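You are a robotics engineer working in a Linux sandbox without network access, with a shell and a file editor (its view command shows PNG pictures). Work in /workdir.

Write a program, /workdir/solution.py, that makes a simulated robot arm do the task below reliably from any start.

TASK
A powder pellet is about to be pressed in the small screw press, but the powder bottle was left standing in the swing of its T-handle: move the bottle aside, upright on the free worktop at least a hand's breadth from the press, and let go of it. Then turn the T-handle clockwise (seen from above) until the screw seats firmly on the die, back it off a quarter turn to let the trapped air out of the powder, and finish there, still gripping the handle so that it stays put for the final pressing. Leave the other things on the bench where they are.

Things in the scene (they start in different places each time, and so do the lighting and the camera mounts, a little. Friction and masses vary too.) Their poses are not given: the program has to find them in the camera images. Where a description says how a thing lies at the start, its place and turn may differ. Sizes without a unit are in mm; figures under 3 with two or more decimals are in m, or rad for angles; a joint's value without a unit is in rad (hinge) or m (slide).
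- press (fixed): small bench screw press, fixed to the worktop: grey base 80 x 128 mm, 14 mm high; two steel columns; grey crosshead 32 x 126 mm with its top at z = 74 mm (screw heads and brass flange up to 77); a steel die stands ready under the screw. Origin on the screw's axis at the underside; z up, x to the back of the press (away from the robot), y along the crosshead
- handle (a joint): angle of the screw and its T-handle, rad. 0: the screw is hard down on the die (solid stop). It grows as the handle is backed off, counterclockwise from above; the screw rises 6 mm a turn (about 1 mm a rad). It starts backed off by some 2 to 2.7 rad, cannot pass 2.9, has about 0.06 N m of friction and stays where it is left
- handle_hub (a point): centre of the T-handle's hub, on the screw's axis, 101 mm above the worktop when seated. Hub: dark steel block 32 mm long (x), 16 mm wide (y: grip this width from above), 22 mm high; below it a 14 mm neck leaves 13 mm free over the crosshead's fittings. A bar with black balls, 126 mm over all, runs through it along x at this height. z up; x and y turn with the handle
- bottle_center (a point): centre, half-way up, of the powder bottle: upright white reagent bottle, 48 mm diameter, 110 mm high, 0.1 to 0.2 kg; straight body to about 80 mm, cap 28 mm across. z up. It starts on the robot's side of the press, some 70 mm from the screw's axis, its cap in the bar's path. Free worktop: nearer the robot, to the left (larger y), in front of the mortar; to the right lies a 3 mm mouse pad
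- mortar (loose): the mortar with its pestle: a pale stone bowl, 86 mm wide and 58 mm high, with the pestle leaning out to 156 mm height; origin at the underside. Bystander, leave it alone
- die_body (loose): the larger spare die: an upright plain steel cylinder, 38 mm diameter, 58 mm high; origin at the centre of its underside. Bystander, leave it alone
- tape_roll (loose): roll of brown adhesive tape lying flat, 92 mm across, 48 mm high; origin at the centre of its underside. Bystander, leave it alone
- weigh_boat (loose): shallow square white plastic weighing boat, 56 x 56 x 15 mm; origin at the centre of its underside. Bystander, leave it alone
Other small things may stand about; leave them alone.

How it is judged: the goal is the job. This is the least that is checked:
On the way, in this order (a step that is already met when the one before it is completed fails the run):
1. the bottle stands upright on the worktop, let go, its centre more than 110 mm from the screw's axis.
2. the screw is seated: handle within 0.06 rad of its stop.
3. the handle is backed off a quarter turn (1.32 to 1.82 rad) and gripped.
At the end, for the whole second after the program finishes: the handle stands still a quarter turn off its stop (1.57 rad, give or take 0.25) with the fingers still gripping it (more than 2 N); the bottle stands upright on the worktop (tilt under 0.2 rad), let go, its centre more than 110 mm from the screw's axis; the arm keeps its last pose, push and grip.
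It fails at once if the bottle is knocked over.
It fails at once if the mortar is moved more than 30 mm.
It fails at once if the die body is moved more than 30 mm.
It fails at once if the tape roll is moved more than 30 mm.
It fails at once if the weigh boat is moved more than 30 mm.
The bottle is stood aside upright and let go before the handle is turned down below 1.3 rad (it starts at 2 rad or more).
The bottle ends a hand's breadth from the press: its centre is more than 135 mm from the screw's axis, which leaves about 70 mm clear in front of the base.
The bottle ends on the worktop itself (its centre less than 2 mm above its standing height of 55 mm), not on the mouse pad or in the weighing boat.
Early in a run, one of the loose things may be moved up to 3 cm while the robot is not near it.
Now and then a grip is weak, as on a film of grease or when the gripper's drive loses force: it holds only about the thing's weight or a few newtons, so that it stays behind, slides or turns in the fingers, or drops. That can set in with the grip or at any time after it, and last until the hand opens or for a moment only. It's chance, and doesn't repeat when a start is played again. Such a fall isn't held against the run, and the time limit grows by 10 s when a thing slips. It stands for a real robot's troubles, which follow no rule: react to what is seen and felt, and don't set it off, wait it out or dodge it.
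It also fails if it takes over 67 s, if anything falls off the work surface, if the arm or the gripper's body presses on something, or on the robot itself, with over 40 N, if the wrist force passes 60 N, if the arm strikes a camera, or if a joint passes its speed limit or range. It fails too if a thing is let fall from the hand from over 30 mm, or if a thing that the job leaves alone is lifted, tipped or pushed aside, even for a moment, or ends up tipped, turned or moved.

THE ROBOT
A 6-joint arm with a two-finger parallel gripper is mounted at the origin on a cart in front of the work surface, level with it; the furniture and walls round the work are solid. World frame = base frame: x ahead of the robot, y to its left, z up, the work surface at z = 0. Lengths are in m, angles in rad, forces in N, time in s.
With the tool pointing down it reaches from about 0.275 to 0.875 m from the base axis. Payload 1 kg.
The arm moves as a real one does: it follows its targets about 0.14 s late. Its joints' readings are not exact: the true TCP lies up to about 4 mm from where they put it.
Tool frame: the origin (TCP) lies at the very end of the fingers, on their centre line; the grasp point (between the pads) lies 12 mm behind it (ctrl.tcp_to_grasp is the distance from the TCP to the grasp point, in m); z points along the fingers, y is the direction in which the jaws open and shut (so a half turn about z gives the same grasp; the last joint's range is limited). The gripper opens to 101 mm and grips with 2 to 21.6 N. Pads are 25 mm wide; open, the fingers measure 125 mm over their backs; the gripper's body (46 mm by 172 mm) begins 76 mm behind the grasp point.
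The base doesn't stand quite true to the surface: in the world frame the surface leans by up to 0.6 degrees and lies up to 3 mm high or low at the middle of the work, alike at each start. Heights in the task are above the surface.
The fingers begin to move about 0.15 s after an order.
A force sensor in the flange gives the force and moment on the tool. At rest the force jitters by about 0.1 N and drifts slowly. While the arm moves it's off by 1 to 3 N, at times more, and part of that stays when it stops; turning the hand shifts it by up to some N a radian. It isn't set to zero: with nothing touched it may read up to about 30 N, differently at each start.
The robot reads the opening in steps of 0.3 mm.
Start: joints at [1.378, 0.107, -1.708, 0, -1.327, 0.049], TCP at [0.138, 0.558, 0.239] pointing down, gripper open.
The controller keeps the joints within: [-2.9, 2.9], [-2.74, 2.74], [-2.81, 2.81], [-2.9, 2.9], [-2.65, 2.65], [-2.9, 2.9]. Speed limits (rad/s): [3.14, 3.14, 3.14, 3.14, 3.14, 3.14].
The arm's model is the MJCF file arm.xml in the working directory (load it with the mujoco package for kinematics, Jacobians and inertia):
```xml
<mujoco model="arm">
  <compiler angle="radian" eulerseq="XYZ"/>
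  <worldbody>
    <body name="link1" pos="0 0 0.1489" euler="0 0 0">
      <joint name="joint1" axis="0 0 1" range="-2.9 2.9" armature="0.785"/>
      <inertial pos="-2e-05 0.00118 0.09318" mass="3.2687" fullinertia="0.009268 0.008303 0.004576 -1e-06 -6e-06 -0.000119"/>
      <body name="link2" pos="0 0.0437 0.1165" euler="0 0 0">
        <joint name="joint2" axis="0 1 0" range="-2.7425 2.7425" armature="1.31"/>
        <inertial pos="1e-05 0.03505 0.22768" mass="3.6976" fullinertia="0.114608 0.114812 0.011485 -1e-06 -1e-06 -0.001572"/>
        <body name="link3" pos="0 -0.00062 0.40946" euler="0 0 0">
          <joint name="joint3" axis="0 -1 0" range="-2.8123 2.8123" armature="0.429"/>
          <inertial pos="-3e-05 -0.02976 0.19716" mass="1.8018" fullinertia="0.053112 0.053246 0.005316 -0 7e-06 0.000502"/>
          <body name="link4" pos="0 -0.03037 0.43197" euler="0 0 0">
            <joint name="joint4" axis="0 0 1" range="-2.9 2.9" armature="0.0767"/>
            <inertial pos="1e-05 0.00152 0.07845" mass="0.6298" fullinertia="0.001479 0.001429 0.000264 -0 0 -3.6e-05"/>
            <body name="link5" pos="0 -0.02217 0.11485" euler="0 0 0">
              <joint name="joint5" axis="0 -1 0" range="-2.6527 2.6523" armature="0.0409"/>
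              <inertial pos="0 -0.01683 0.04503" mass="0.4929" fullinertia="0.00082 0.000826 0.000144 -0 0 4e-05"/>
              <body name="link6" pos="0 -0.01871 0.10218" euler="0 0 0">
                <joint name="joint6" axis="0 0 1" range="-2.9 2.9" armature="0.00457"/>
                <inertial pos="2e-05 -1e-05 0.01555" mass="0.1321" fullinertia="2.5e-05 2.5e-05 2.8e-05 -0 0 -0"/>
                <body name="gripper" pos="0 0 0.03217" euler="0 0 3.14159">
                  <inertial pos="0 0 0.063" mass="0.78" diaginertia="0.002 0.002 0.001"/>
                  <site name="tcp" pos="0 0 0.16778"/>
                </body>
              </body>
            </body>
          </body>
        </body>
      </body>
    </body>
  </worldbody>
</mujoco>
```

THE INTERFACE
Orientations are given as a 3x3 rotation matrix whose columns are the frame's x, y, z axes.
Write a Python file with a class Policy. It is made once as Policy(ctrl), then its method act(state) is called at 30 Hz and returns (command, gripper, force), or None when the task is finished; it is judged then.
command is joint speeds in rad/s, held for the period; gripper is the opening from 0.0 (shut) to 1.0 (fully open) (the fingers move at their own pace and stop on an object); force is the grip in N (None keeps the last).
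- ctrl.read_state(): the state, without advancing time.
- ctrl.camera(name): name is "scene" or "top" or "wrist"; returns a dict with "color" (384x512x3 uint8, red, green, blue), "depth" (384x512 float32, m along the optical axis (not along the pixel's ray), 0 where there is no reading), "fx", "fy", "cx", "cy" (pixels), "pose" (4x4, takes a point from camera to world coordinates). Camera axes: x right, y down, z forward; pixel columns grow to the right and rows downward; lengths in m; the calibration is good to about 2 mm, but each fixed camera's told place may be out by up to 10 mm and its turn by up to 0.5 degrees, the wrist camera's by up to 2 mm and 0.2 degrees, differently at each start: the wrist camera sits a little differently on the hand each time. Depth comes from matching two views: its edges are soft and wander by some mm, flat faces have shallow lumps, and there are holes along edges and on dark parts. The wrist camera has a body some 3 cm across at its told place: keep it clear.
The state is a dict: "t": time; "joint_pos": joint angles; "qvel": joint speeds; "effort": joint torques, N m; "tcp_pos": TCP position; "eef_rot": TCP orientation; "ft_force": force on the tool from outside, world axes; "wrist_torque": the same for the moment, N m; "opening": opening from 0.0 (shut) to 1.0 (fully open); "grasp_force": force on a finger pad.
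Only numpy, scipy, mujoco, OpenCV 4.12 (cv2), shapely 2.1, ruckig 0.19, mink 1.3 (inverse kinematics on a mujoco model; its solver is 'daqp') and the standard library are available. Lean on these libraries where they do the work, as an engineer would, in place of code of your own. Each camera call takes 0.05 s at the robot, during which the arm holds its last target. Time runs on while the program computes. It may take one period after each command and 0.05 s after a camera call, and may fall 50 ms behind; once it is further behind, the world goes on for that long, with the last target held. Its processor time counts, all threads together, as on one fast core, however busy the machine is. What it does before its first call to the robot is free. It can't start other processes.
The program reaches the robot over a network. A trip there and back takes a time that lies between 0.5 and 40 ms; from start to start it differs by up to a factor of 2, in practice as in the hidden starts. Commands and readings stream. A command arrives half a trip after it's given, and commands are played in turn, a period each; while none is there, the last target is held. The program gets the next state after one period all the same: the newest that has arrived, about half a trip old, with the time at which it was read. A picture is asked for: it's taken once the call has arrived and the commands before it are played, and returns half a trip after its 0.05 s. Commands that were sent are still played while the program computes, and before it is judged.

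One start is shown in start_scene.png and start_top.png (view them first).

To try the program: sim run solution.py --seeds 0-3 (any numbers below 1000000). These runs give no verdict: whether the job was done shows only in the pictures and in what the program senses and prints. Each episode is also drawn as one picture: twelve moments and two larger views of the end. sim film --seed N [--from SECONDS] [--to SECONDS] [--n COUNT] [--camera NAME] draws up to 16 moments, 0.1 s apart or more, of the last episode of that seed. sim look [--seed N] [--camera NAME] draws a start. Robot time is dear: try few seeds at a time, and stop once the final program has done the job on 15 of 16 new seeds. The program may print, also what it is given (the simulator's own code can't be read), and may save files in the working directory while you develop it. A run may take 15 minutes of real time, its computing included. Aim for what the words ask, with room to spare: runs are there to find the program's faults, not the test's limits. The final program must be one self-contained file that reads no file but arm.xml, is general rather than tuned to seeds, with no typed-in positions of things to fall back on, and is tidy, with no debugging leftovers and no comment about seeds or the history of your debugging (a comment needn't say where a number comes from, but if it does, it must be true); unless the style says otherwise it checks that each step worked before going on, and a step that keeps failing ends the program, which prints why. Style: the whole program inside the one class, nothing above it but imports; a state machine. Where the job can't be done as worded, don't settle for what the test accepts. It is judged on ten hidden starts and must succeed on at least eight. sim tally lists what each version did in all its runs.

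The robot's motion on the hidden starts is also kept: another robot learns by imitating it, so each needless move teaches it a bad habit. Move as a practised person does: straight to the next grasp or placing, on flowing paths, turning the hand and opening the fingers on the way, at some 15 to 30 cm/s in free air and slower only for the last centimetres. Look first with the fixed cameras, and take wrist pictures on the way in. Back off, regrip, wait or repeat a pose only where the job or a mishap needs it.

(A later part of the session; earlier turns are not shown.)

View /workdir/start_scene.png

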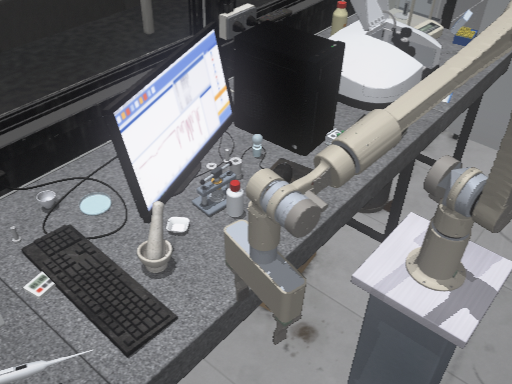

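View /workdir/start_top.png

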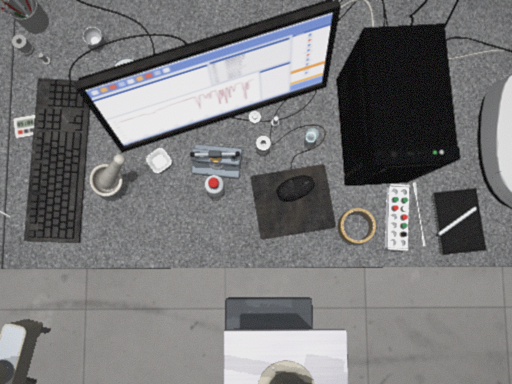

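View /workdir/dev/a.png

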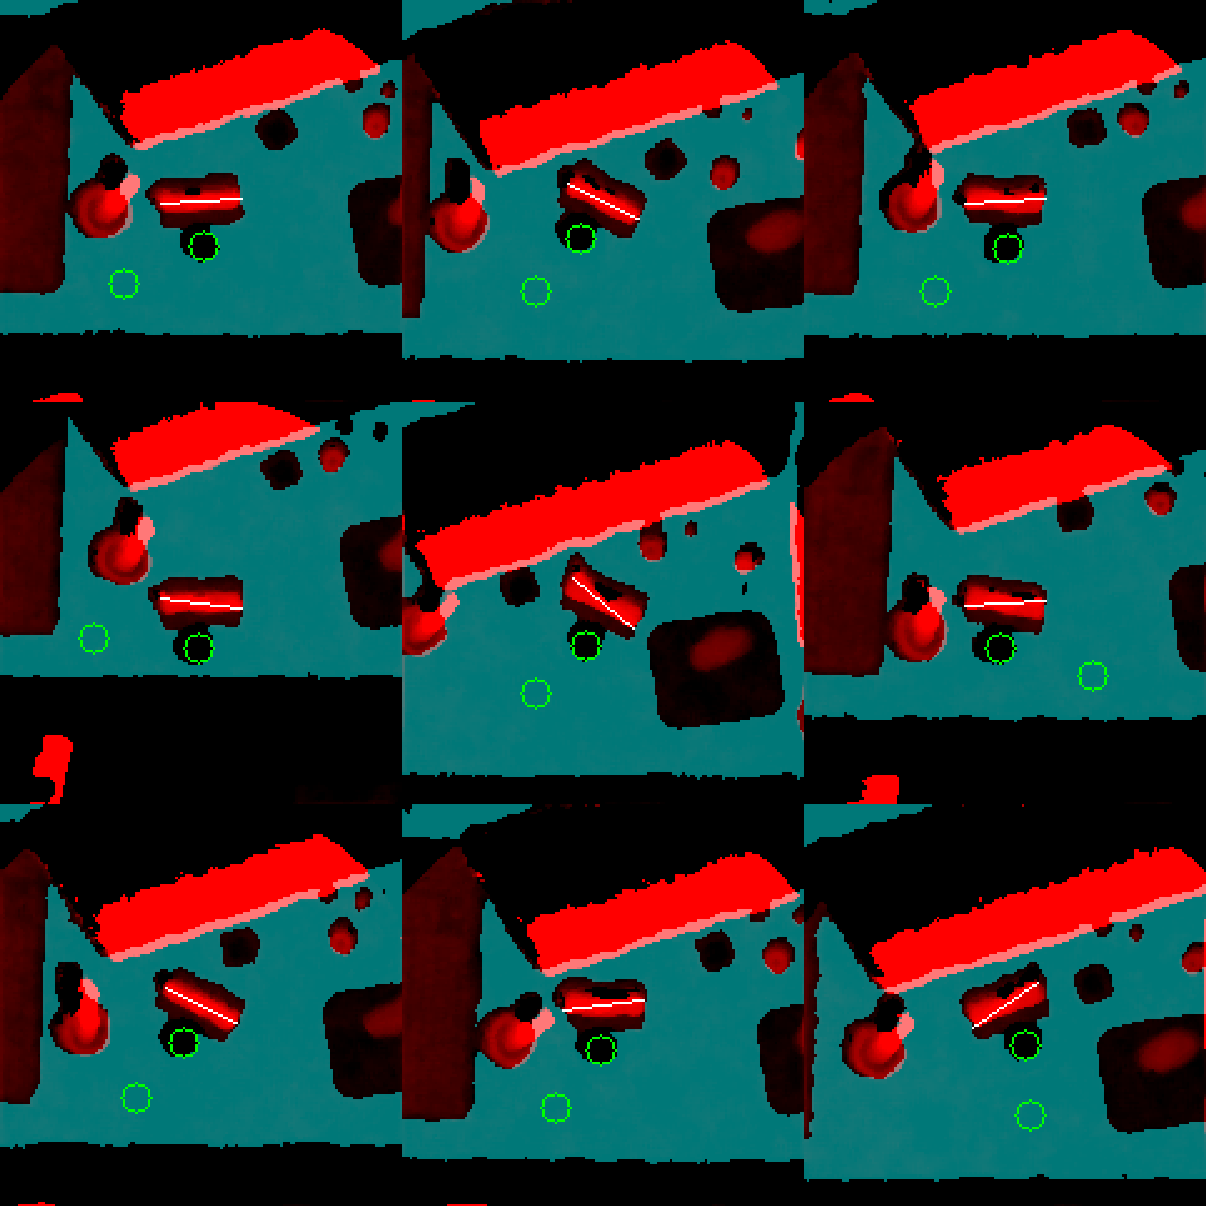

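```bash
cd /workdir; python - <<'E'
s=open('solution.py').read()
def R(a,b):
    global s
    assert s.count(a)==1,a
    s=s.replace(a,b)
R('''        self.sensed = self.ctrl.read_state()
        cloud = self.cloud(picture)
        tool = (cloud - np.float32(self.sensed["tcp_pos"])) @ np.float32(self.sensed["eef_rot"])
        side = np.abs(tool[..., 1]) - self.jaw_gap() / 2
        cloud[(np.abs(tool[..., 0]) < 0.03) & (side > -0.005) & (side < 0.04) & (tool[..., 2] < 0.01)] = np.nan
        return picture, cloud
''','''        cloud = self.cloud(picture)
        x, y, z = cv2.split(cv2.transform(cloud, np.linalg.inv(picture["pose"] @ self.mount)[:3]))
        side = np.abs(y) - self.jaw_gap() / 2
        cloud[(np.abs(x) < 0.03) & (side > -0.002) & (side < 0.04) & (z < 0.02)] = np.nan
        return picture, cloud
''')
R('''        cap = self.find_cap(*self.wrist_picture(), held=True)
        if cap is not None:
            self.hang = self.grasp_point()[2] - cap[2]''','''        picture, cloud = self.wrist_picture()
        cap = self.find_cap(picture, cloud, held=True)
        if cap is not None:
            self.hang = (picture["pose"] @ self.mount)[2, 3] - cap[2]''')
R('''        self.sensed = None
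''','''        self.sensed = ctrl.read_state()
        tool[:3, :3], tool[:3, 3] = self.sensed["eef_rot"], self.grasp_point()
        self.mount = np.linalg.inv(ctrl.camera("wrist")["pose"]) @ tool  # hand in the camera's frame
''')
R('''        block = self.around(points, bar[0], 0.024)
''','''        block = self.around(points[self.height(points) < self.BAR_HEIGHT + 0.02], bar[0], 0.022)
''')
open('solution.py','w').write(s)
E
cat > dev/wrap.py <<'E'

import pickle,time
Base=Policy
class Policy(Base):
    def __init__(s,c):
        super().__init__(c); s.log=[]; s.pics=[]; s.last=None
    def wrist_picture(s):
        p,c=super().wrist_picture(); s.pics.append((s.sensed,s.state.__name__,p)); return p,c
    def look_at_gripped_bar(s):
        r=super().look_at_gripped_bar(); print('   bar-hand',r,round(s.bar_yaw-s.hand_yaw(),3)); return r
    def inject(s,r): return r
    def act(s,st):
        t=time.process_time(); r=super().act(st); t=time.process_time()-t
        n=s.state.__name__ if s.state else 'end'
        if r: r=s.inject(r)
        s.log.append(dict(st,n=n,cmd=s.glide[1].current_position+s.hoist[1].current_position,give=s.give.copy(),cpu=t,yaw=s.hand_yaw(),gp=s.grasp_point(),tz=s.screw_torque()))
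        if r is None:
            name=f'log_{int(s.hub[0]*1e4)}'
            seq=[f"{l['n']}@{l['t']:.1f}" for i,l in enumerate(s.log) if i==0 or l['n']!=s.log[i-1]['n']]
            print(name,'hub',s.hub.round(3),'lean',round(s.lean,2),'give',(s.give*1000).round(1),'hang',s.hang and round(s.hang,4),' '.join(seq))
            pickle.dump((s.log,s.pics),open(f'/workdir/dev/{name}.pkl','wb'))
        return r
E
cat > dev/l.py <<'E'
import sys,pickle,numpy as np
np.set_printoptions(precision=1,suppress=True,linewidth=220,floatmode='fixed')
log,_=pickle.load(open(f'dev/{sys.argv[1]}.pkl','rb'));a,b,k=float(sys.argv[2]),float(sys.argv[3]),int(sys.argv[4])
f0=log[0]['ft_force']
for l in [l for l in log if a<=l['t']<=b][::k]:
    print(f"{l['t']:.2f} {l['n'][:10]:10}",l['gp']*1000,f"yaw {l['yaw']:.3f} c {l['cmd'][2]:.3f}",'F',l['ft_force']-f0,f"tz {l['tz']:.3f} e {l['effort'][5]:.2f} o {l['opening']*101:.1f} g {l['grasp_force']:.1f}",l['give']*1000,int(l['cpu']*1000))
E
cat solution.py dev/wrap.py > dev/logged.py; sim run dev/logged.py --seeds 0-1
```

```text
seed 0: ran (14.1 s)
  peaks (forces smoothed over 0.04 s; joint_speed as a share of its limit): {'wrist_N': 2.52, 'joint_speed': 0.18}
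  printed:
    4.1 s: no firm grip on the cap; trying again
    7.0 s: no firm grip on the cap; trying again
    9.9 s: no firm grip on the cap; trying again
    Stopped in grip_bottle: no firm grip on the cap, 4 times
    log_5721 hub [0.572 0.247] lean 0.05 give [0. 0. 0.] hang None reach_bottle@0.1 grip_bottle@2.9 recover_bottle@4.1 reach_bottle@4.9 grip_bottle@5.8 recover_bottle@7.0 reach_bottle@7.8 grip_bottle@8.7 recover_bottle@9.9 reach_bottle@10.7 grip_bottle@11.6 end@12.8
seed 1: ran (13.53 s)
  peaks (forces smoothed over 0.04 s; joint_speed as a share of its limit): {'wrist_N': 5.26, 'joint_speed': 0.16}
  printed:
    3.6 s: no firm grip on the cap; trying again
    6.5 s: no firm grip on the cap; trying again
    9.3 s: no firm grip on the cap; trying again
    Stopped in grip_bottle: no firm grip on the cap, 4 times
    log_5187 hub [0.519 0.332] lean 0.0 give [0. 0. 0.] hang None reach_bottle@0.1 grip_bottle@2.3 recover_bottle@3.6 reach_bottle@4.3 grip_bottle@5.2 recover_bottle@6.5 reach_bottle@7.2 grip_bottle@8.1 recover_bottle@9.3 reach_bottle@10.1 grip_bottle@11.0 end@12.2
seed 0 drawn, picture: /workdir/pics/film_13_0.png
seed 1 drawn, picture: /workdir/pics/film_13_1.png
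2 run
```

```bash
cd /workdir; python dev/l.py log_5721 0 4.6 2
```

View /workdir/pics/film_13_0.png

```text
0.06 reach_bott [135.6 552.2 242.1] yaw 1.328 c 1.329 F [0.0 0.0 0.0] tz -0.107 e 0.00 o 101.1 g 0.0 [0.0 0.0 0.0] 239
0.17 reach_bott [135.8 552.4 242.4] yaw 1.328 c 1.325 F [-0.2  0.2  0.2] tz -0.112 e 0.00 o 101.1 g 0.0 [0.0 0.0 0.0] 1
0.24 reach_bott [135.7 552.4 242.4] yaw 1.328 c 1.309 F [-0.4  0.1 -0.0] tz -0.103 e 0.04 o 101.1 g 0.0 [0.0 0.0 0.0] 2
0.31 reach_bott [136.1 552.1 242.4] yaw 1.325 c 1.279 F [-0.9 -0.1 -0.2] tz -0.105 e 0.05 o 98.7 g 0.0 [0.0 0.0 0.0] 2
0.38 reach_bott [138.5 551.6 243.6] yaw 1.314 c 1.235 F [-1.4  0.7  0.1] tz -0.110 e 0.04 o 91.1 g 0.0 [0.0 0.0 0.0] 1
0.44 reach_bott [144.2 550.2 246.3] yaw 1.291 c 1.177 F [-1.1  0.5  0.2] tz -0.102 e 0.04 o 82.1 g 0.0 [0.0 0.0 0.0] 2
0.51 reach_bott [152.6 545.8 248.7] yaw 1.254 c 1.110 F [-1.2  1.0  0.2] tz -0.103 e 0.02 o 72.4 g 0.0 [0.0 0.0 0.0] 1
0.57 reach_bott [163.5 538.4 249.2] yaw 1.204 c 1.042 F [-1.2  1.4 -0.9] tz -0.105 e 0.03 o 67.0 g 0.0 [0.0 0.0 0.0] 0
0.64 reach_bott [176.7 528.8 249.0] yaw 1.144 c 0.974 F [-0.2  1.1  0.2] tz -0.103 e 0.03 o 65.5 g 0.0 [0.0 0.0 0.0] 2
0.71 reach_bott [190.9 518.7 249.1] yaw 1.079 c 0.906 F [-0.5 -0.4  0.2] tz -0.109 e 0.03 o 65.2 g 0.0 [0.0 0.0 0.0] 1
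0.78 reach_bott [205.4 508.4 249.4] yaw 1.012 c 0.838 F [-0.2  0.0  0.6] tz -0.110 e 0.02 o 64.9 g 0.0 [0.0 0.0 0.0] 1
0.84 reach_bott [220.0 497.9 249.6] yaw 0.944 c 0.770 F [ 1.1 -0.9 -0.1] tz -0.100 e 0.03 o 64.9 g 0.0 [0.0 0.0 0.0] 0
0.91 reach_bott [234.6 487.3 249.6] yaw 0.876 c 0.702 F [ 1.3 -1.1 -0.8] tz -0.105 e 0.03 o 64.9 g 0.0 [0.0 0.0 0.0] 0
0.97 reach_bott [249.2 476.8 249.6] yaw 0.808 c 0.634 F [ 0.9 -1.0 -0.4] tz -0.104 e 0.03 o 64.9 g 0.0 [0.0 0.0 0.0] 2
1.04 reach_bott [263.7 466.3 249.7] yaw 0.740 c 0.566 F [ 2.0 -0.5  0.4] tz -0.097 e 0.03 o 64.9 g 0.0 [0.0 0.0 0.0] 1
1.11 reach_bott [278.3 455.8 249.7] yaw 0.672 c 0.498 F [ 2.4 -0.8 -0.4] tz -0.103 e 0.04 o 64.9 g 0.0 [0.0 0.0 0.0] 1
1.18 reach_bott [292.8 445.2 249.7] yaw 0.604 c 0.430 F [ 2.5 -2.1 -0.1] tz -0.096 e 0.05 o 64.9 g 0.0 [0.0 0.0 0.0] 0
1.24 reach_bott [307.4 434.7 249.7] yaw 0.536 c 0.361 F [ 1.9 -1.2 -0.1] tz -0.093 e 0.03 o 64.9 g 0.0 [0.0 0.0 0.0] 3
1.31 reach_bott [322.0 424.2 249.7] yaw 0.468 c 0.293 F [ 1.6 -1.4 -0.4] tz -0.085 e 0.02 o 64.9 g 0.0 [0.0 0.0 0.0] 0
1.38 reach_bott [336.1 413.1 249.5] yaw 0.400 c 0.225 F [ 2.7 -1.7 -0.9] tz -0.080 e 0.01 o 64.9 g 0.0 [0.0 0.0 0.0] 3
1.44 reach_bott [350.5 402.6 249.1] yaw 0.332 c 0.157 F [ 3.2 -3.3 -0.3] tz -0.081 e 0.03 o 64.9 g 0.0 [0.0 0.0 0.0] 1
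1.51 reach_bott [365.0 391.9 249.0] yaw 0.263 c 0.089 F [ 3.8 -2.6 -0.5] tz -0.091 e 0.01 o 64.9 g 0.0 [0.0 0.0 0.0] 0
1.57 reach_bott [379.6 381.5 249.0] yaw 0.195 c 0.021 F [ 2.9 -2.9  0.1] tz -0.074 e 0.01 o 64.9 g 0.0 [0.0 0.0 0.0] 0
1.64 reach_bott [394.4 371.3 248.1] yaw 0.127 c -0.047 F [ 3.9 -3.6  1.7] tz -0.078 e 0.01 o 64.9 g 0.0 [0.0 0.0 0.0] 2
1.71 reach_bott [409.3 361.1 245.1] yaw 0.059 c -0.115 F [ 3.9 -3.6  0.6] tz -0.073 e 0.03 o 64.9 g 0.0 [0.0 0.0 0.0] 2
1.77 reach_bott [424.0 350.7 239.0] yaw -0.009 c -0.183 F [ 3.1 -3.3  0.5] tz -0.068 e 0.02 o 64.9 g 0.0 [0.0 0.0 0.0] 1
1.84 reach_bott [438.6 340.3 229.8] yaw -0.077 c -0.251 F [ 3.5 -4.5  0.4] tz -0.060 e 0.02 o 64.9 g 0.0 [0.0 0.0 0.0] 38
1.98 reach_bott [463.1 319.5 206.2] yaw -0.191 c -0.312 F [ 5.4 -7.2 -1.3] tz -0.058 e 0.04 o 64.9 g 0.0 [0.0 0.0 0.0] 2
2.04 reach_bott [468.9 315.9 199.8] yaw -0.230 c -0.355 F [ 1.4 -4.3 -0.0] tz -0.048 e 0.03 o 64.9 g 0.0 [0.0 0.0 0.0] 2
2.11 reach_bott [484.0 309.5 192.7] yaw -0.281 c -0.378 F [ 4.1 -4.7  1.8] tz -0.054 e 0.02 o 64.9 g 0.0 [0.0 0.0 0.0] 2
2.17 reach_bott [494.9 300.1 179.2] yaw -0.327 c -0.389 F [ 3.3 -6.6  0.5] tz -0.049 e 0.03 o 64.9 g 0.0 [0.0 0.0 0.0] 0
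2.24 reach_bott [501.8 294.3 164.5] yaw -0.359 c -0.399 F [ 3.6 -6.5 -0.6] tz -0.047 e 0.02 o 64.9 g 0.0 [0.0 0.0 0.0] 2
2.31 reach_bott [508.1 290.3 154.1] yaw -0.380 c -0.409 F [ 3.8 -6.2 -0.2] tz -0.046 e 0.03 o 64.9 g 0.0 [0.0 0.0 0.0] 0
2.38 reach_bott [512.3 289.7 148.0] yaw -0.393 c -0.419 F [ 3.4 -6.6 -0.5] tz -0.047 e 0.02 o 64.9 g 0.0 [0.0 0.0 0.0] 0
2.44 reach_bott [513.7 290.1 144.6] yaw -0.404 c -0.429 F [ 3.3 -5.9 -0.3] tz -0.049 e 0.02 o 64.9 g 0.0 [0.0 0.0 0.0] 1
2.51 reach_bott [513.8 290.4 142.1] yaw -0.414 c -0.435 F [ 3.2 -6.5  0.1] tz -0.046 e 0.03 o 64.9 g 0.0 [0.0 0.0 0.0] 2
2.58 reach_bott [512.5 290.2 138.0] yaw -0.423 c -0.435 F [ 3.3 -6.5  1.1] tz -0.045 e 0.02 o 64.9 g 0.0 [0.0 0.0 0.0] 0
2.64 reach_bott [510.8 289.8 130.7] yaw -0.430 c -0.435 F [ 3.4 -6.2  0.5] tz -0.039 e 0.02 o 64.9 g 0.0 [0.0 0.0 0.0] 1
2.71 reach_bott [509.5 289.1 121.2] yaw -0.433 c -0.435 F [ 3.2 -6.1 -0.3] tz -0.044 e 0.02 o 64.9 g 0.0 [0.0 0.0 0.0] 2
2.77 reach_bott [508.4 288.4 111.9] yaw -0.434 c -0.435 F [ 3.6 -6.1 -1.0] tz -0.040 e 0.02 o 64.9 g 0.0 [0.0 0.0 0.0] 1
2.84 reach_bott [507.7 288.0 104.7] yaw -0.435 c -0.435 F [ 3.3 -6.5 -0.5] tz -0.042 e 0.03 o 64.9 g 0.0 [0.0 0.0 0.0] 0
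2.91 grip_bottl [507.6 287.9 100.7] yaw -0.435 c -0.435 F [ 3.5 -6.8 -0.4] tz -0.047 e 0.03 o 64.9 g 0.0 [0.0 0.0 0.0] 1
2.98 grip_bottl [508.1 288.2  99.7] yaw -0.435 c -0.435 F [ 3.3 -6.4 -0.1] tz -0.040 e 0.02 o 64.9 g 0.0 [0.0 0.0 0.0] 1
3.04 grip_bottl [508.9 288.7 100.2] yaw -0.435 c -0.435 F [ 3.5 -6.1  0.2] tz -0.047 e 0.03 o 64.9 g 0.0 [0.0 0.0 0.0] 2
3.11 grip_bottl [509.0 288.7 100.2] yaw -0.435 c -0.435 F [ 3.8 -5.9  0.1] tz -0.044 e 0.04 o 62.8 g 0.0 [0.0 0.0 0.0] 2
3.17 grip_bottl [508.7 288.6  99.8] yaw -0.435 c -0.435 F [ 3.4 -6.4 -0.4] tz -0.039 e 0.02 o 54.9 g 0.0 [0.0 0.0 0.0] 0
3.24 grip_bottl [508.6 288.4  99.9] yaw -0.435 c -0.435 F [ 3.1 -6.7 -0.9] tz -0.034 e 0.02 o 47.1 g 16.1 [0.0 0.0 0.0] 2
3.31 grip_bottl [508.7 288.7  99.8] yaw -0.435 c -0.435 F [ 3.3 -6.4 -0.3] tz -0.042 e 0.02 o 47.1 g 16.0 [0.0 0.0 0.0] 3
3.38 grip_bottl [508.8 288.6  99.8] yaw -0.435 c -0.435 F [ 3.1 -6.6 -0.4] tz -0.040 e 0.01 o 47.1 g 16.0 [0.0 0.0 0.0] 0
3.44 grip_bottl [508.8 288.6  99.8] yaw -0.435 c -0.435 F [ 3.3 -6.4 -0.4] tz -0.033 e 0.02 o 47.1 g 16.0 [0.0 0.0 0.0] 1
3.51 grip_bottl [508.8 288.6  99.8] yaw -0.435 c -0.435 F [ 3.3 -6.4 -0.3] tz -0.036 e -0.01 o 47.1 g 16.0 [0.0 0.0 0.0] 2
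3.58 grip_bottl [508.8 288.6  99.8] yaw -0.435 c -0.435 F [ 3.1 -6.4 -0.4] tz -0.036 e -0.01 o 47.1 g 16.0 [0.0 0.0 0.0] 0
3.64 grip_bottl [508.8 288.6  99.8] yaw -0.435 c -0.435 F [ 3.2 -6.5 -0.3] tz -0.047 e 0.00 o 47.1 g 16.0 [0.0 0.0 0.0] 0
3.71 grip_bottl [508.8 288.6  99.8] yaw -0.435 c -0.435 F [ 3.1 -6.4 -0.4] tz -0.039 e 0.01 o 47.1 g 16.0 [0.0 0.0 0.0] 3
3.77 grip_bottl [508.8 288.6  99.8] yaw -0.435 c -0.435 F [ 3.1 -6.3 -0.3] tz -0.046 e -0.01 o 47.1 g 16.0 [0.0 0.0 0.0] 3
3.84 grip_bottl [508.8 288.6  99.8] yaw -0.435 c -0.435 F [ 3.1 -6.5 -0.3] tz -0.043 e -0.03 o 47.1 g 16.0 [0.0 0.0 0.0] 1
3.91 grip_bottl [508.8 288.6  99.8] yaw -0.435 c -0.435 F [ 3.3 -6.2 -0.3] tz -0.039 e -0.03 o 47.1 g 16.0 [0.0 0.0 0.0] 1
3.98 grip_bottl [508.8 288.6  99.8] yaw -0.435 c -0.435 F [ 3.4 -6.4 -0.1] tz -0.041 e -0.02 o 47.1 g 16.0 [0.0 0.0 0.0] 2
4.04 grip_bottl [508.8 288.6  99.8] yaw -0.435 c -0.435 F [ 3.3 -6.2 -0.1] tz -0.040 e -0.02 o 47.1 g 16.0 [0.0 0.0 0.0] 1
4.11 grip_bottl [508.8 288.6  99.8] yaw -0.435 c -0.435 F [ 3.2 -6.2 -0.1] tz -0.032 e -0.02 o 47.1 g 16.0 [0.0 0.0 0.0] 3
4.17 recover_bo [508.8 288.6  99.8] yaw -0.435 c -0.435 F [ 3.2 -6.2 -0.1] tz -0.038 e -0.03 o 47.1 g 16.0 [0.0 0.0 0.0] 1
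4.24 recover_bo [508.8 288.6  99.8] yaw -0.435 c -0.435 F [ 3.1 -6.3  0.1] tz -0.036 e -0.03 o 47.1 g 16.0 [0.0 0.0 0.0] 1
4.31 recover_bo [508.8 288.6  99.8] yaw -0.435 c -0.435 F [ 3.4 -6.2 -0.5] tz -0.043 e -0.03 o 47.4 g 5.1 [0.0 0.0 0.0] 0
4.38 recover_bo [508.0 288.1 100.2] yaw -0.435 c -0.435 F [ 3.3 -6.0 -0.5] tz -0.039 e -0.03 o 52.8 g 0.0 [0.0 0.0 0.0] 0
4.44 recover_bo [506.7 287.3 102.4] yaw -0.435 c -0.435 F [ 3.4 -6.6 -1.1] tz -0.045 e -0.01 o 61.0 g 0.0 [0.0 0.0 0.0] 1
4.51 recover_bo [506.5 287.2 108.4] yaw -0.435 c -0.435 F [ 3.3 -6.6 -1.4] tz -0.039 e -0.03 o 64.0 g 0.0 [0.0 0.0 0.0] 2
4.58 recover_bo [507.3 287.6 118.5] yaw -0.435 c -0.435 F [ 3.3 -6.2 -1.3] tz -0.042 e -0.02 o 64.9 g 0.0 [0.0 0.0 0.0] 2
```

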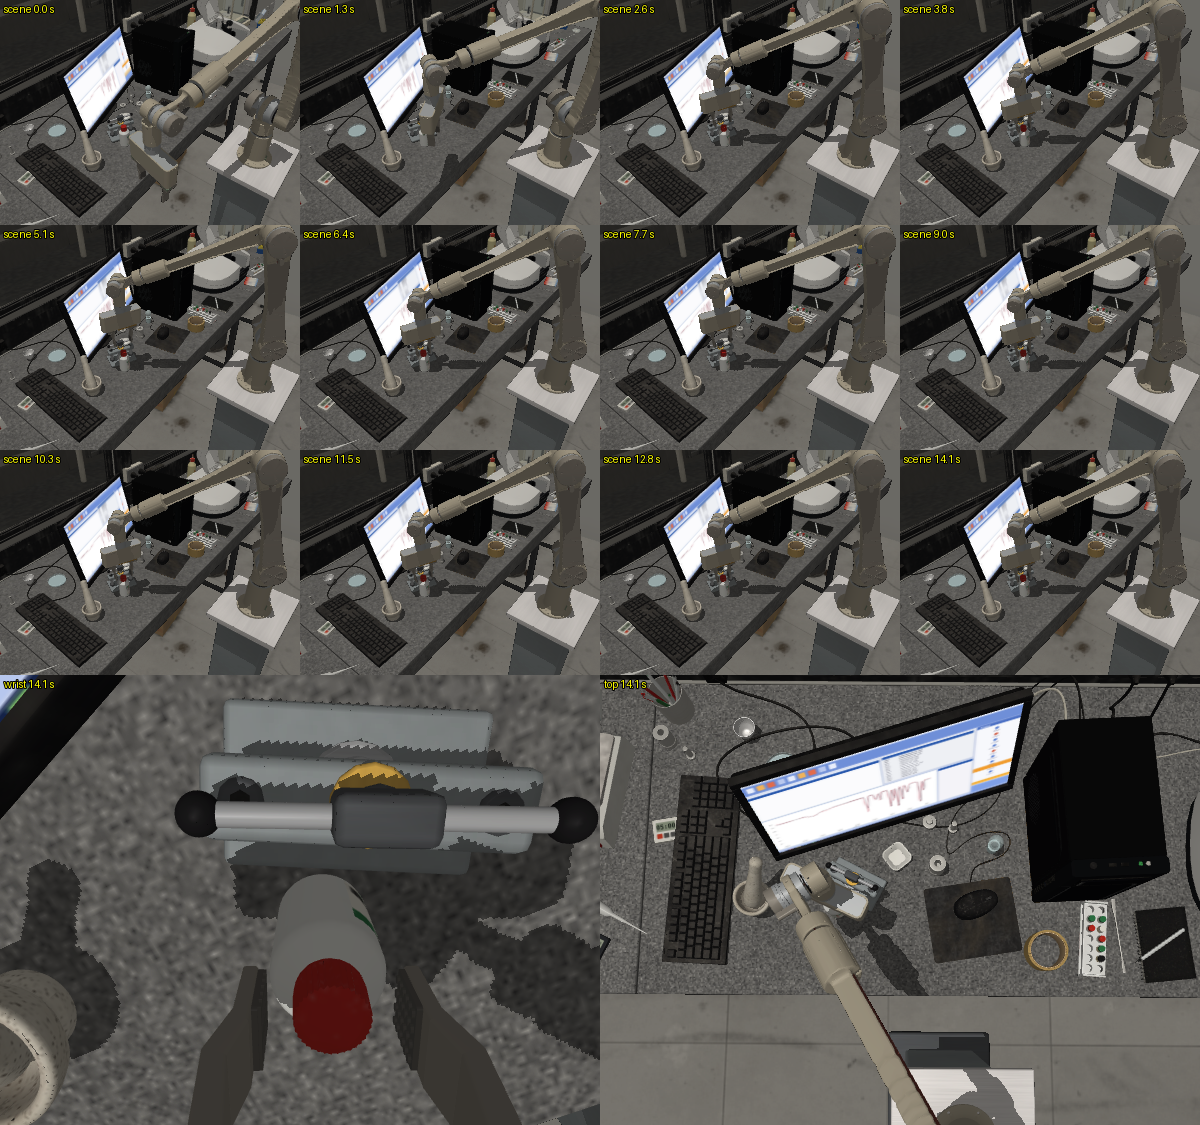

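```bash
cd /workdir; cat > dev/ed.py <<'E'
s=open('solution.py').read()
def R(a,b):
    global s
    assert s.count(a)==1,(s.count(a),a)
    s=s.replace(a,b)
def B(a,z,b):
    global s
    i=s.index(a); j=s.index(z,i); s=s[:i]+b+s[j:]
def W(): open('solution.py','w').write(s); open('dev/logged.py','w').write(s+open('dev/wrap.py').read())
E
PYTHONPATH=dev python - <<'E'
from ed import *
R('''        survey > reach_bottle > grip_bottle > carry_bottle > set_down > release_bottle
        > reach_handle > grip_handle > seat_screw > back_off > confirm

    A lost bottle leads to recover_bottle, a lost handle to regrip_handle.
''','''        survey > reach_bottle > grip_bottle > lift_bottle > carry_bottle > set_down
        > release_bottle > reach_handle > grip_handle > seat_screw > back_off > confirm

    A slipping bottle is set down where it is and taken again (regrip_bottle); a slipping
    handle leads to regrip_handle.
''')
R('''  # wrist camera
''','''  # wrist camera
        ((0.0, 0.0, -0.032), (0.014, 0.054, 0.044)),  # fingers, opened for the bottle
''')
R('''    CAP_GRIP_HEIGHT = 0.105
    CAP_FORCE = 16.0
    HUB_FORCE = 21.0
    CAP_GAP = 0.065
''','''    BOTTLE_GRIP_HEIGHT = 0.066
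    BOTTLE_FORCE = 16.0
    HUB_FORCE = 21.0
    BOTTLE_GAP = 0.076
''')
R("LIFT = 0.024","LIFT = 0.025")
R("self.JAW_SPAN, self.CAP_FORCE","self.JAW_SPAN, self.BOTTLE_FORCE")
R('''        self.hang = None  # from the grasp point down to the bottle's underside
''','''        self.bottle_yaw = None  # of the hand on the bottle
        self.hang = None  # from the grasp point down to the held bottle's underside
        self.tilt = 0.0  # the lean at which the held bottle is upright
''')
R('''        self.lean = self.choose_lean(points)
''','''        self.bottle_yaw = self.choose_bottle_yaw(points, self.bar_yaw - np.pi / 2, 0.03)
        self.lean = self.choose_lean(points)
''')
B("    def reach_bottle(","    def reach_handle(",'''    def reach_bottle(self):
        """Comes down over the cap and round the bottle's straight body."""
        def look():
            seen = self.look_at_bottle()
            if seen:
                self.bottle_yaw = self.choose_bottle_yaw(self.wrist_view[::6, ::6], self.bottle_yaw, 0.015)
            return seen

        self.gap = self.BOTTLE_GAP
        yield from self.travel(
            goal=lambda: (*self.bottle, self.level(self.bottle, self.BOTTLE_GRIP_HEIGHT), self.bottle_yaw, 0.0),
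            cruise=self.hoist[1].current_position[0], entry=0.07, look=look)
        yield from self.settle()
        return self.grip_bottle

    def grip_bottle(self):
        """Closes on the bottle, and picks its new place while the fingers move."""
        self.gap, self.force = 0.0, self.BOTTLE_FORCE
        yield
        if self.spot is None:
            self.update_handle(self.wrist_view)
            points = self.around(self.wrist_view[::2, ::2], self.hub, 0.3)
            self.relief = np.maximum(self.relief, self.map_heights(points))
            self.spot = self.choose_spot()
        if not (yield from self.close_on(2 * self.BOTTLE_RADIUS)):
            self.mishap("no firm grip on the bottle")
            return self.release_bottle
        self.hang, self.tilt = self.grasp_point()[2] - self.level(self.bottle), 0.0
        return self.lift_bottle

    def lift_bottle(self):
        """Lifts just clear of what lies on the way, and checks that the bottle came along."""
        lift = max(self.LIFT, self.hurdle(self.bottle, self.spot, self.BOTTLE_RADIUS + 0.006) + 0.009)
        cruise = self.level(self.bottle, self.hang + lift)
        self.aim_height(cruise)
        yield from self.wait_for(lambda: self.grasp_point()[2] > cruise - 0.012, 2.0)
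        if not self.holds(2 * self.BOTTLE_RADIUS) or self.load_has_shifted():
            self.mishap("the bottle slipped")
            return self.set_down
        return self.carry_bottle

    def carry_bottle(self):
        """Carries the bottle low to its new place, with a glance at it on the way."""
        shifted = False

        def look():
            nonlocal shifted
            shifted = self.load_has_shifted()
            return True

        hanging = self.sensed["ft_force"][2]
        for _ in self.travel(
                goal=lambda: (*self.spot, self.level(self.spot, self.hang + 0.002), self.bottle_yaw, 0.0),
                cruise=self.hoist[1].target_position[0], entry=0.014, look=look, speed=0.2):
            if shifted or not self.holds(2 * self.BOTTLE_RADIUS) or self.sensed["ft_force"][2] > hanging + 8:
                self.mishap("the bottle slipped")
                self.brake()
                break
            yield
        return self.set_down

    def set_down(self):
        """Rights the bottle if it has turned, and sinks until the worktop takes its weight."""
        yield from self.settle()
        if self.look_at_load() and abs(self.tilt) > 0.1:
            self.aim(self.bottle, self.bottle_yaw, np.clip(self.tilt, -0.45, 0.45))
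            self.aim_height(self.level(self.bottle, self.hang + 0.005))
            yield from self.settle()
        hanging = self.sensed["ft_force"][2]
        standing = self.level(self.grasp_point(), self.hang)
        self.aim_height(standing - 0.005)
        while self.sensed["ft_force"][2] < hanging + 2.5 and not self.arrived(self.hoist):
            left = self.hoist[1].current_position[0] - standing
            self.aim_height(standing - 0.005, np.clip(5 * left, 0.012, 0.1))
            yield
        self.aim_height(self.grasp_point()[2])
        return self.release_bottle

    def release_bottle(self):
        """Lets go, and checks that the bottle stands well away from the press."""
        self.gap = self.BOTTLE_GAP
        yield from self.wait_for(lambda: self.jaw_gap() > 2 * self.BOTTLE_RADIUS + 0.01, 1.5)
        if not self.look_at_bottle():
            return self.find_bottle
        return self.reach_handle if self.bottle_is_aside() else self.regrip_bottle

    def regrip_bottle(self):
        """Centres the open fingers on the bottle again, if it still stands between them."""
        self.mishap("the bottle is not yet in its place")
        ahead, aside = (self.bottle - self.grasp_point()[:2]) @ self.heading_axes(self.bottle_yaw)
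        if abs(aside) > 0.01 or abs(ahead) > 0.1:
            return self.find_bottle
        self.aim(self.bottle, self.bottle_yaw, 0.0)
        self.aim_height(self.level(self.bottle, self.BOTTLE_GRIP_HEIGHT))
        yield from self.settle()
        yield from self.wait_for(lambda: self.jaw_gap() > self.BOTTLE_GAP - 0.003, 1.0)
        return self.grip_bottle

    def find_bottle(self):
        """Rises and looks where the bottle has stayed."""
        self.aim_height(self.level(self.grasp_point(), 0.21))
        yield from self.settle()
        while not self.look_at_bottle():
            self.mishap("no upright bottle is in sight")
            yield
        return self.reach_handle if self.bottle_is_aside() else self.reach_bottle

''')
B("        seen, next_look, hold =","            self.aim_height(z)\n",'''        start = np.array(self.glide[1].current_position[:2])
        seen, next_look, hold = False, 0.0, cruise
        while not (seen and self.arrived(self.glide) and self.arrived(self.hoist)):
            x, y, z, yaw, lean = goal()
            # Aiming a little short until the goal is seen saves doubling back.
            self.aim((x, y) if seen else start + 0.975 * ((x, y) - start), yaw, lean, speed)
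            time_left = self.preview(self.glide).duration
            if not seen and time_left < 0.4 and self.sensed["t"] >= next_look:
                seen, next_look = look(), self.sensed["t"] + 0.25
                if not seen and self.arrived(self.glide):
                    self.mishap("the wrist camera does not show the goal")
                continue
''')
B("    def look_at_load(","    def look_at_handle(",'''    def look_at_load(self):
        """Updates how the held bottle hangs and where its foot is; returns whether it was seen."""
        picture, cloud = self.wrist_picture()
        hand = picture["pose"] @ self.mount
        cap = (cloud[self.red_mask(picture)][::3] - hand[:3, 3]) @ hand[:3, :3]
        cap = cap[(np.linalg.norm(cap, axis=1) < 0.08) & (np.abs(cap[:, 1]) < self.BOTTLE_RADIUS)]
        if len(cap) < 100:
            return False
        # The bottle can only turn about the jaws' axis: find the turn that levels the cap's top.
        tilts = np.linspace(-0.7, 0.7, 71)
        ups = np.array([np.sin(tilts), np.zeros_like(tilts), -np.cos(tilts)])
        heights = cap @ ups
        on_top = np.abs(heights - np.percentile(heights, 85, axis=0)) < 0.0006
        best = on_top.sum(0).argmax()
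        top = cap[on_top[:, best]].mean(0)
        foot = top - self.BOTTLE_HEIGHT * ups[:, best]
        self.tilt, self.hang = tilts[best], -foot @ ups[:, best]
        self.bottle = (hand[:3, :3] @ foot + hand[:3, 3])[:2]
        return True

    def load_has_shifted(self):
        hang = self.hang
        return not self.look_at_load() or abs(self.hang - hang) > 0.004 or abs(self.tilt) > 0.15

''')
R('''    def find_cap(self, picture, cloud, held=False):
        """The centre of the top of the bottle's red cap, or None."""
        red, green, blue = cv2.split(picture["color"])
        mask = (red > 35) & (red > np.float32(1.7) * np.maximum(green, blue))
''','''    @staticmethod
    def red_mask(picture):
        red, green, blue = cv2.split(picture["color"])
        return (red > 30) & (red > np.float32(1.7) * np.maximum(green, blue))

    def find_cap(self, picture, cloud):
        """The centre of the top of the standing bottle's red cap, or None."""
        mask = self.red_mask(picture)
''')
R('''        expected = self.height(self.grasp_point()) if held else self.BOTTLE_HEIGHT
''','')
R("self.height(points) - expected","self.height(points) - self.BOTTLE_HEIGHT")
B("    def choose_lean(","    def cell_positions(",'''    def clearance(self, points, yaw, lean, enough):
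        """The hand's distance, up to `enough`, from points given about the grasp point."""
        centres, halves = np.transpose(self.HAND_BOXES, (1, 0, 2))
        gaps = np.abs((points @ self.tool_rotation(yaw, lean))[:, None] - centres) - halves
        return (np.linalg.norm(np.maximum(gaps, 0), axis=2) + np.minimum(gaps.max(2), 0)).min(initial=enough)

    def choose_bottle_yaw(self, points, preferred, enough):
        """The yaw near the preferred one that keeps the hand clear of the press and the pestle."""
        points = self.around(points, self.bottle, 0.14)
        points = points[self.height(points) > 0.03] - (*self.bottle, self.level(self.bottle, self.BOTTLE_GRIP_HEIGHT))
        points = points[np.linalg.norm(points[:, :2], axis=1) > self.BOTTLE_RADIUS + 0.02]
        return preferred + max(np.linspace(-0.9, 0.9, 13), key=lambda turn: (
            self.clearance(points, preferred + turn, 0.0, enough) - 0.008 * abs(turn)))

    def choose_lean(self, points):
        """The least lean that keeps the hand and its camera clear of the monitor while turning."""
        points = self.around(points, self.hub, 0.15)
        points = points[self.height(points) > 0.14] - (*self.hub, self.level(self.hub, self.BAR_HEIGHT))
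        yaws = self.bar_yaw - np.arange(0, 2.8, 0.15)
        return max(np.linspace(0, 0.2, 5), key=lambda lean: (
            min(self.clearance(points, yaw, lean, 0.015) for yaw in yaws) - 0.005 * lean))

''')
W()
E
sim run dev/logged.py --seeds 0-1
```

```text
seed 0: stopped at 7.01 s: the program stopped with an error, or used up its computing time (7.01 s)
  peaks (forces smoothed over 0.04 s; joint_speed as a share of its limit): {'wrist_N': 2.99, 'joint_speed': 0.18}
  printed:
    Traceback (most recent call last):
      File "/workdir/dev/logged.py", line 751, in act
        t=time.process_time(); r=super().act(st); t=time.process_time()-t
                                 ~~~~~~~~~~~^^^^
      File "/workdir/dev/logged.py", line 104, in act
        next(self.running)
        ~~~~^^^^^^^^^^^^^^
      File "/workdir/dev/logged.py", line 258, in reach_handle
        for _ in self.travel(
                 ~~~~~~~~~~~^
      File "/workdir/dev/logged.py", line 407, in travel
        self.aim_height(z)
        ~~~~~~~~~~~~~~~^^^
      File "/workdir/dev/logged.py", line 363, in aim_height
        self.hoist[1].target_position = [z]
        ^^^^^^^^^^^^^^^^^^^^^^^^^^^^^
    TypeError: (): incompatible function arguments. The following argument types are supported:
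        1. (self, arg: collections.abc.Sequence[float], /) -> None
    
    Invoked with types: ruckig.InputParameter, list
seed 1: stopped at 7.07 s: the program stopped with an error, or used up its computing time (7.07 s)
  peaks (forces smoothed over 0.04 s; joint_speed as a share of its limit): {'wrist_N': 2.98, 'joint_speed': 0.16}
  printed:
    Traceback (most recent call last):
      File "/workdir/dev/logged.py", line 751, in act
        t=time.process_time(); r=super().act(st); t=time.process_time()-t
                                 ~~~~~~~~~~~^^^^
      File "/workdir/dev/logged.py", line 104, in act
        next(self.running)
        ~~~~^^^^^^^^^^^^^^
      File "/workdir/dev/logged.py", line 258, in reach_handle
        for _ in self.travel(
                 ~~~~~~~~~~~^
      File "/workdir/dev/logged.py", line 407, in travel
        self.aim_height(z)
        ~~~~~~~~~~~~~~~^^^
      File "/workdir/dev/logged.py", line 363, in aim_height
        self.hoist[1].target_position = [z]
        ^^^^^^^^^^^^^^^^^^^^^^^^^^^^^
    TypeError: (): incompatible function arguments. The following argument types are supported:
        1. (self, arg: collections.abc.Sequence[float], /) -> None
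    
    Invoked with types: ruckig.InputParameter, list
seed 0 drawn, picture: /workdir/pics/film_15_0.png
seed 1 drawn, picture: /workdir/pics/film_15_1.png
2 run
```

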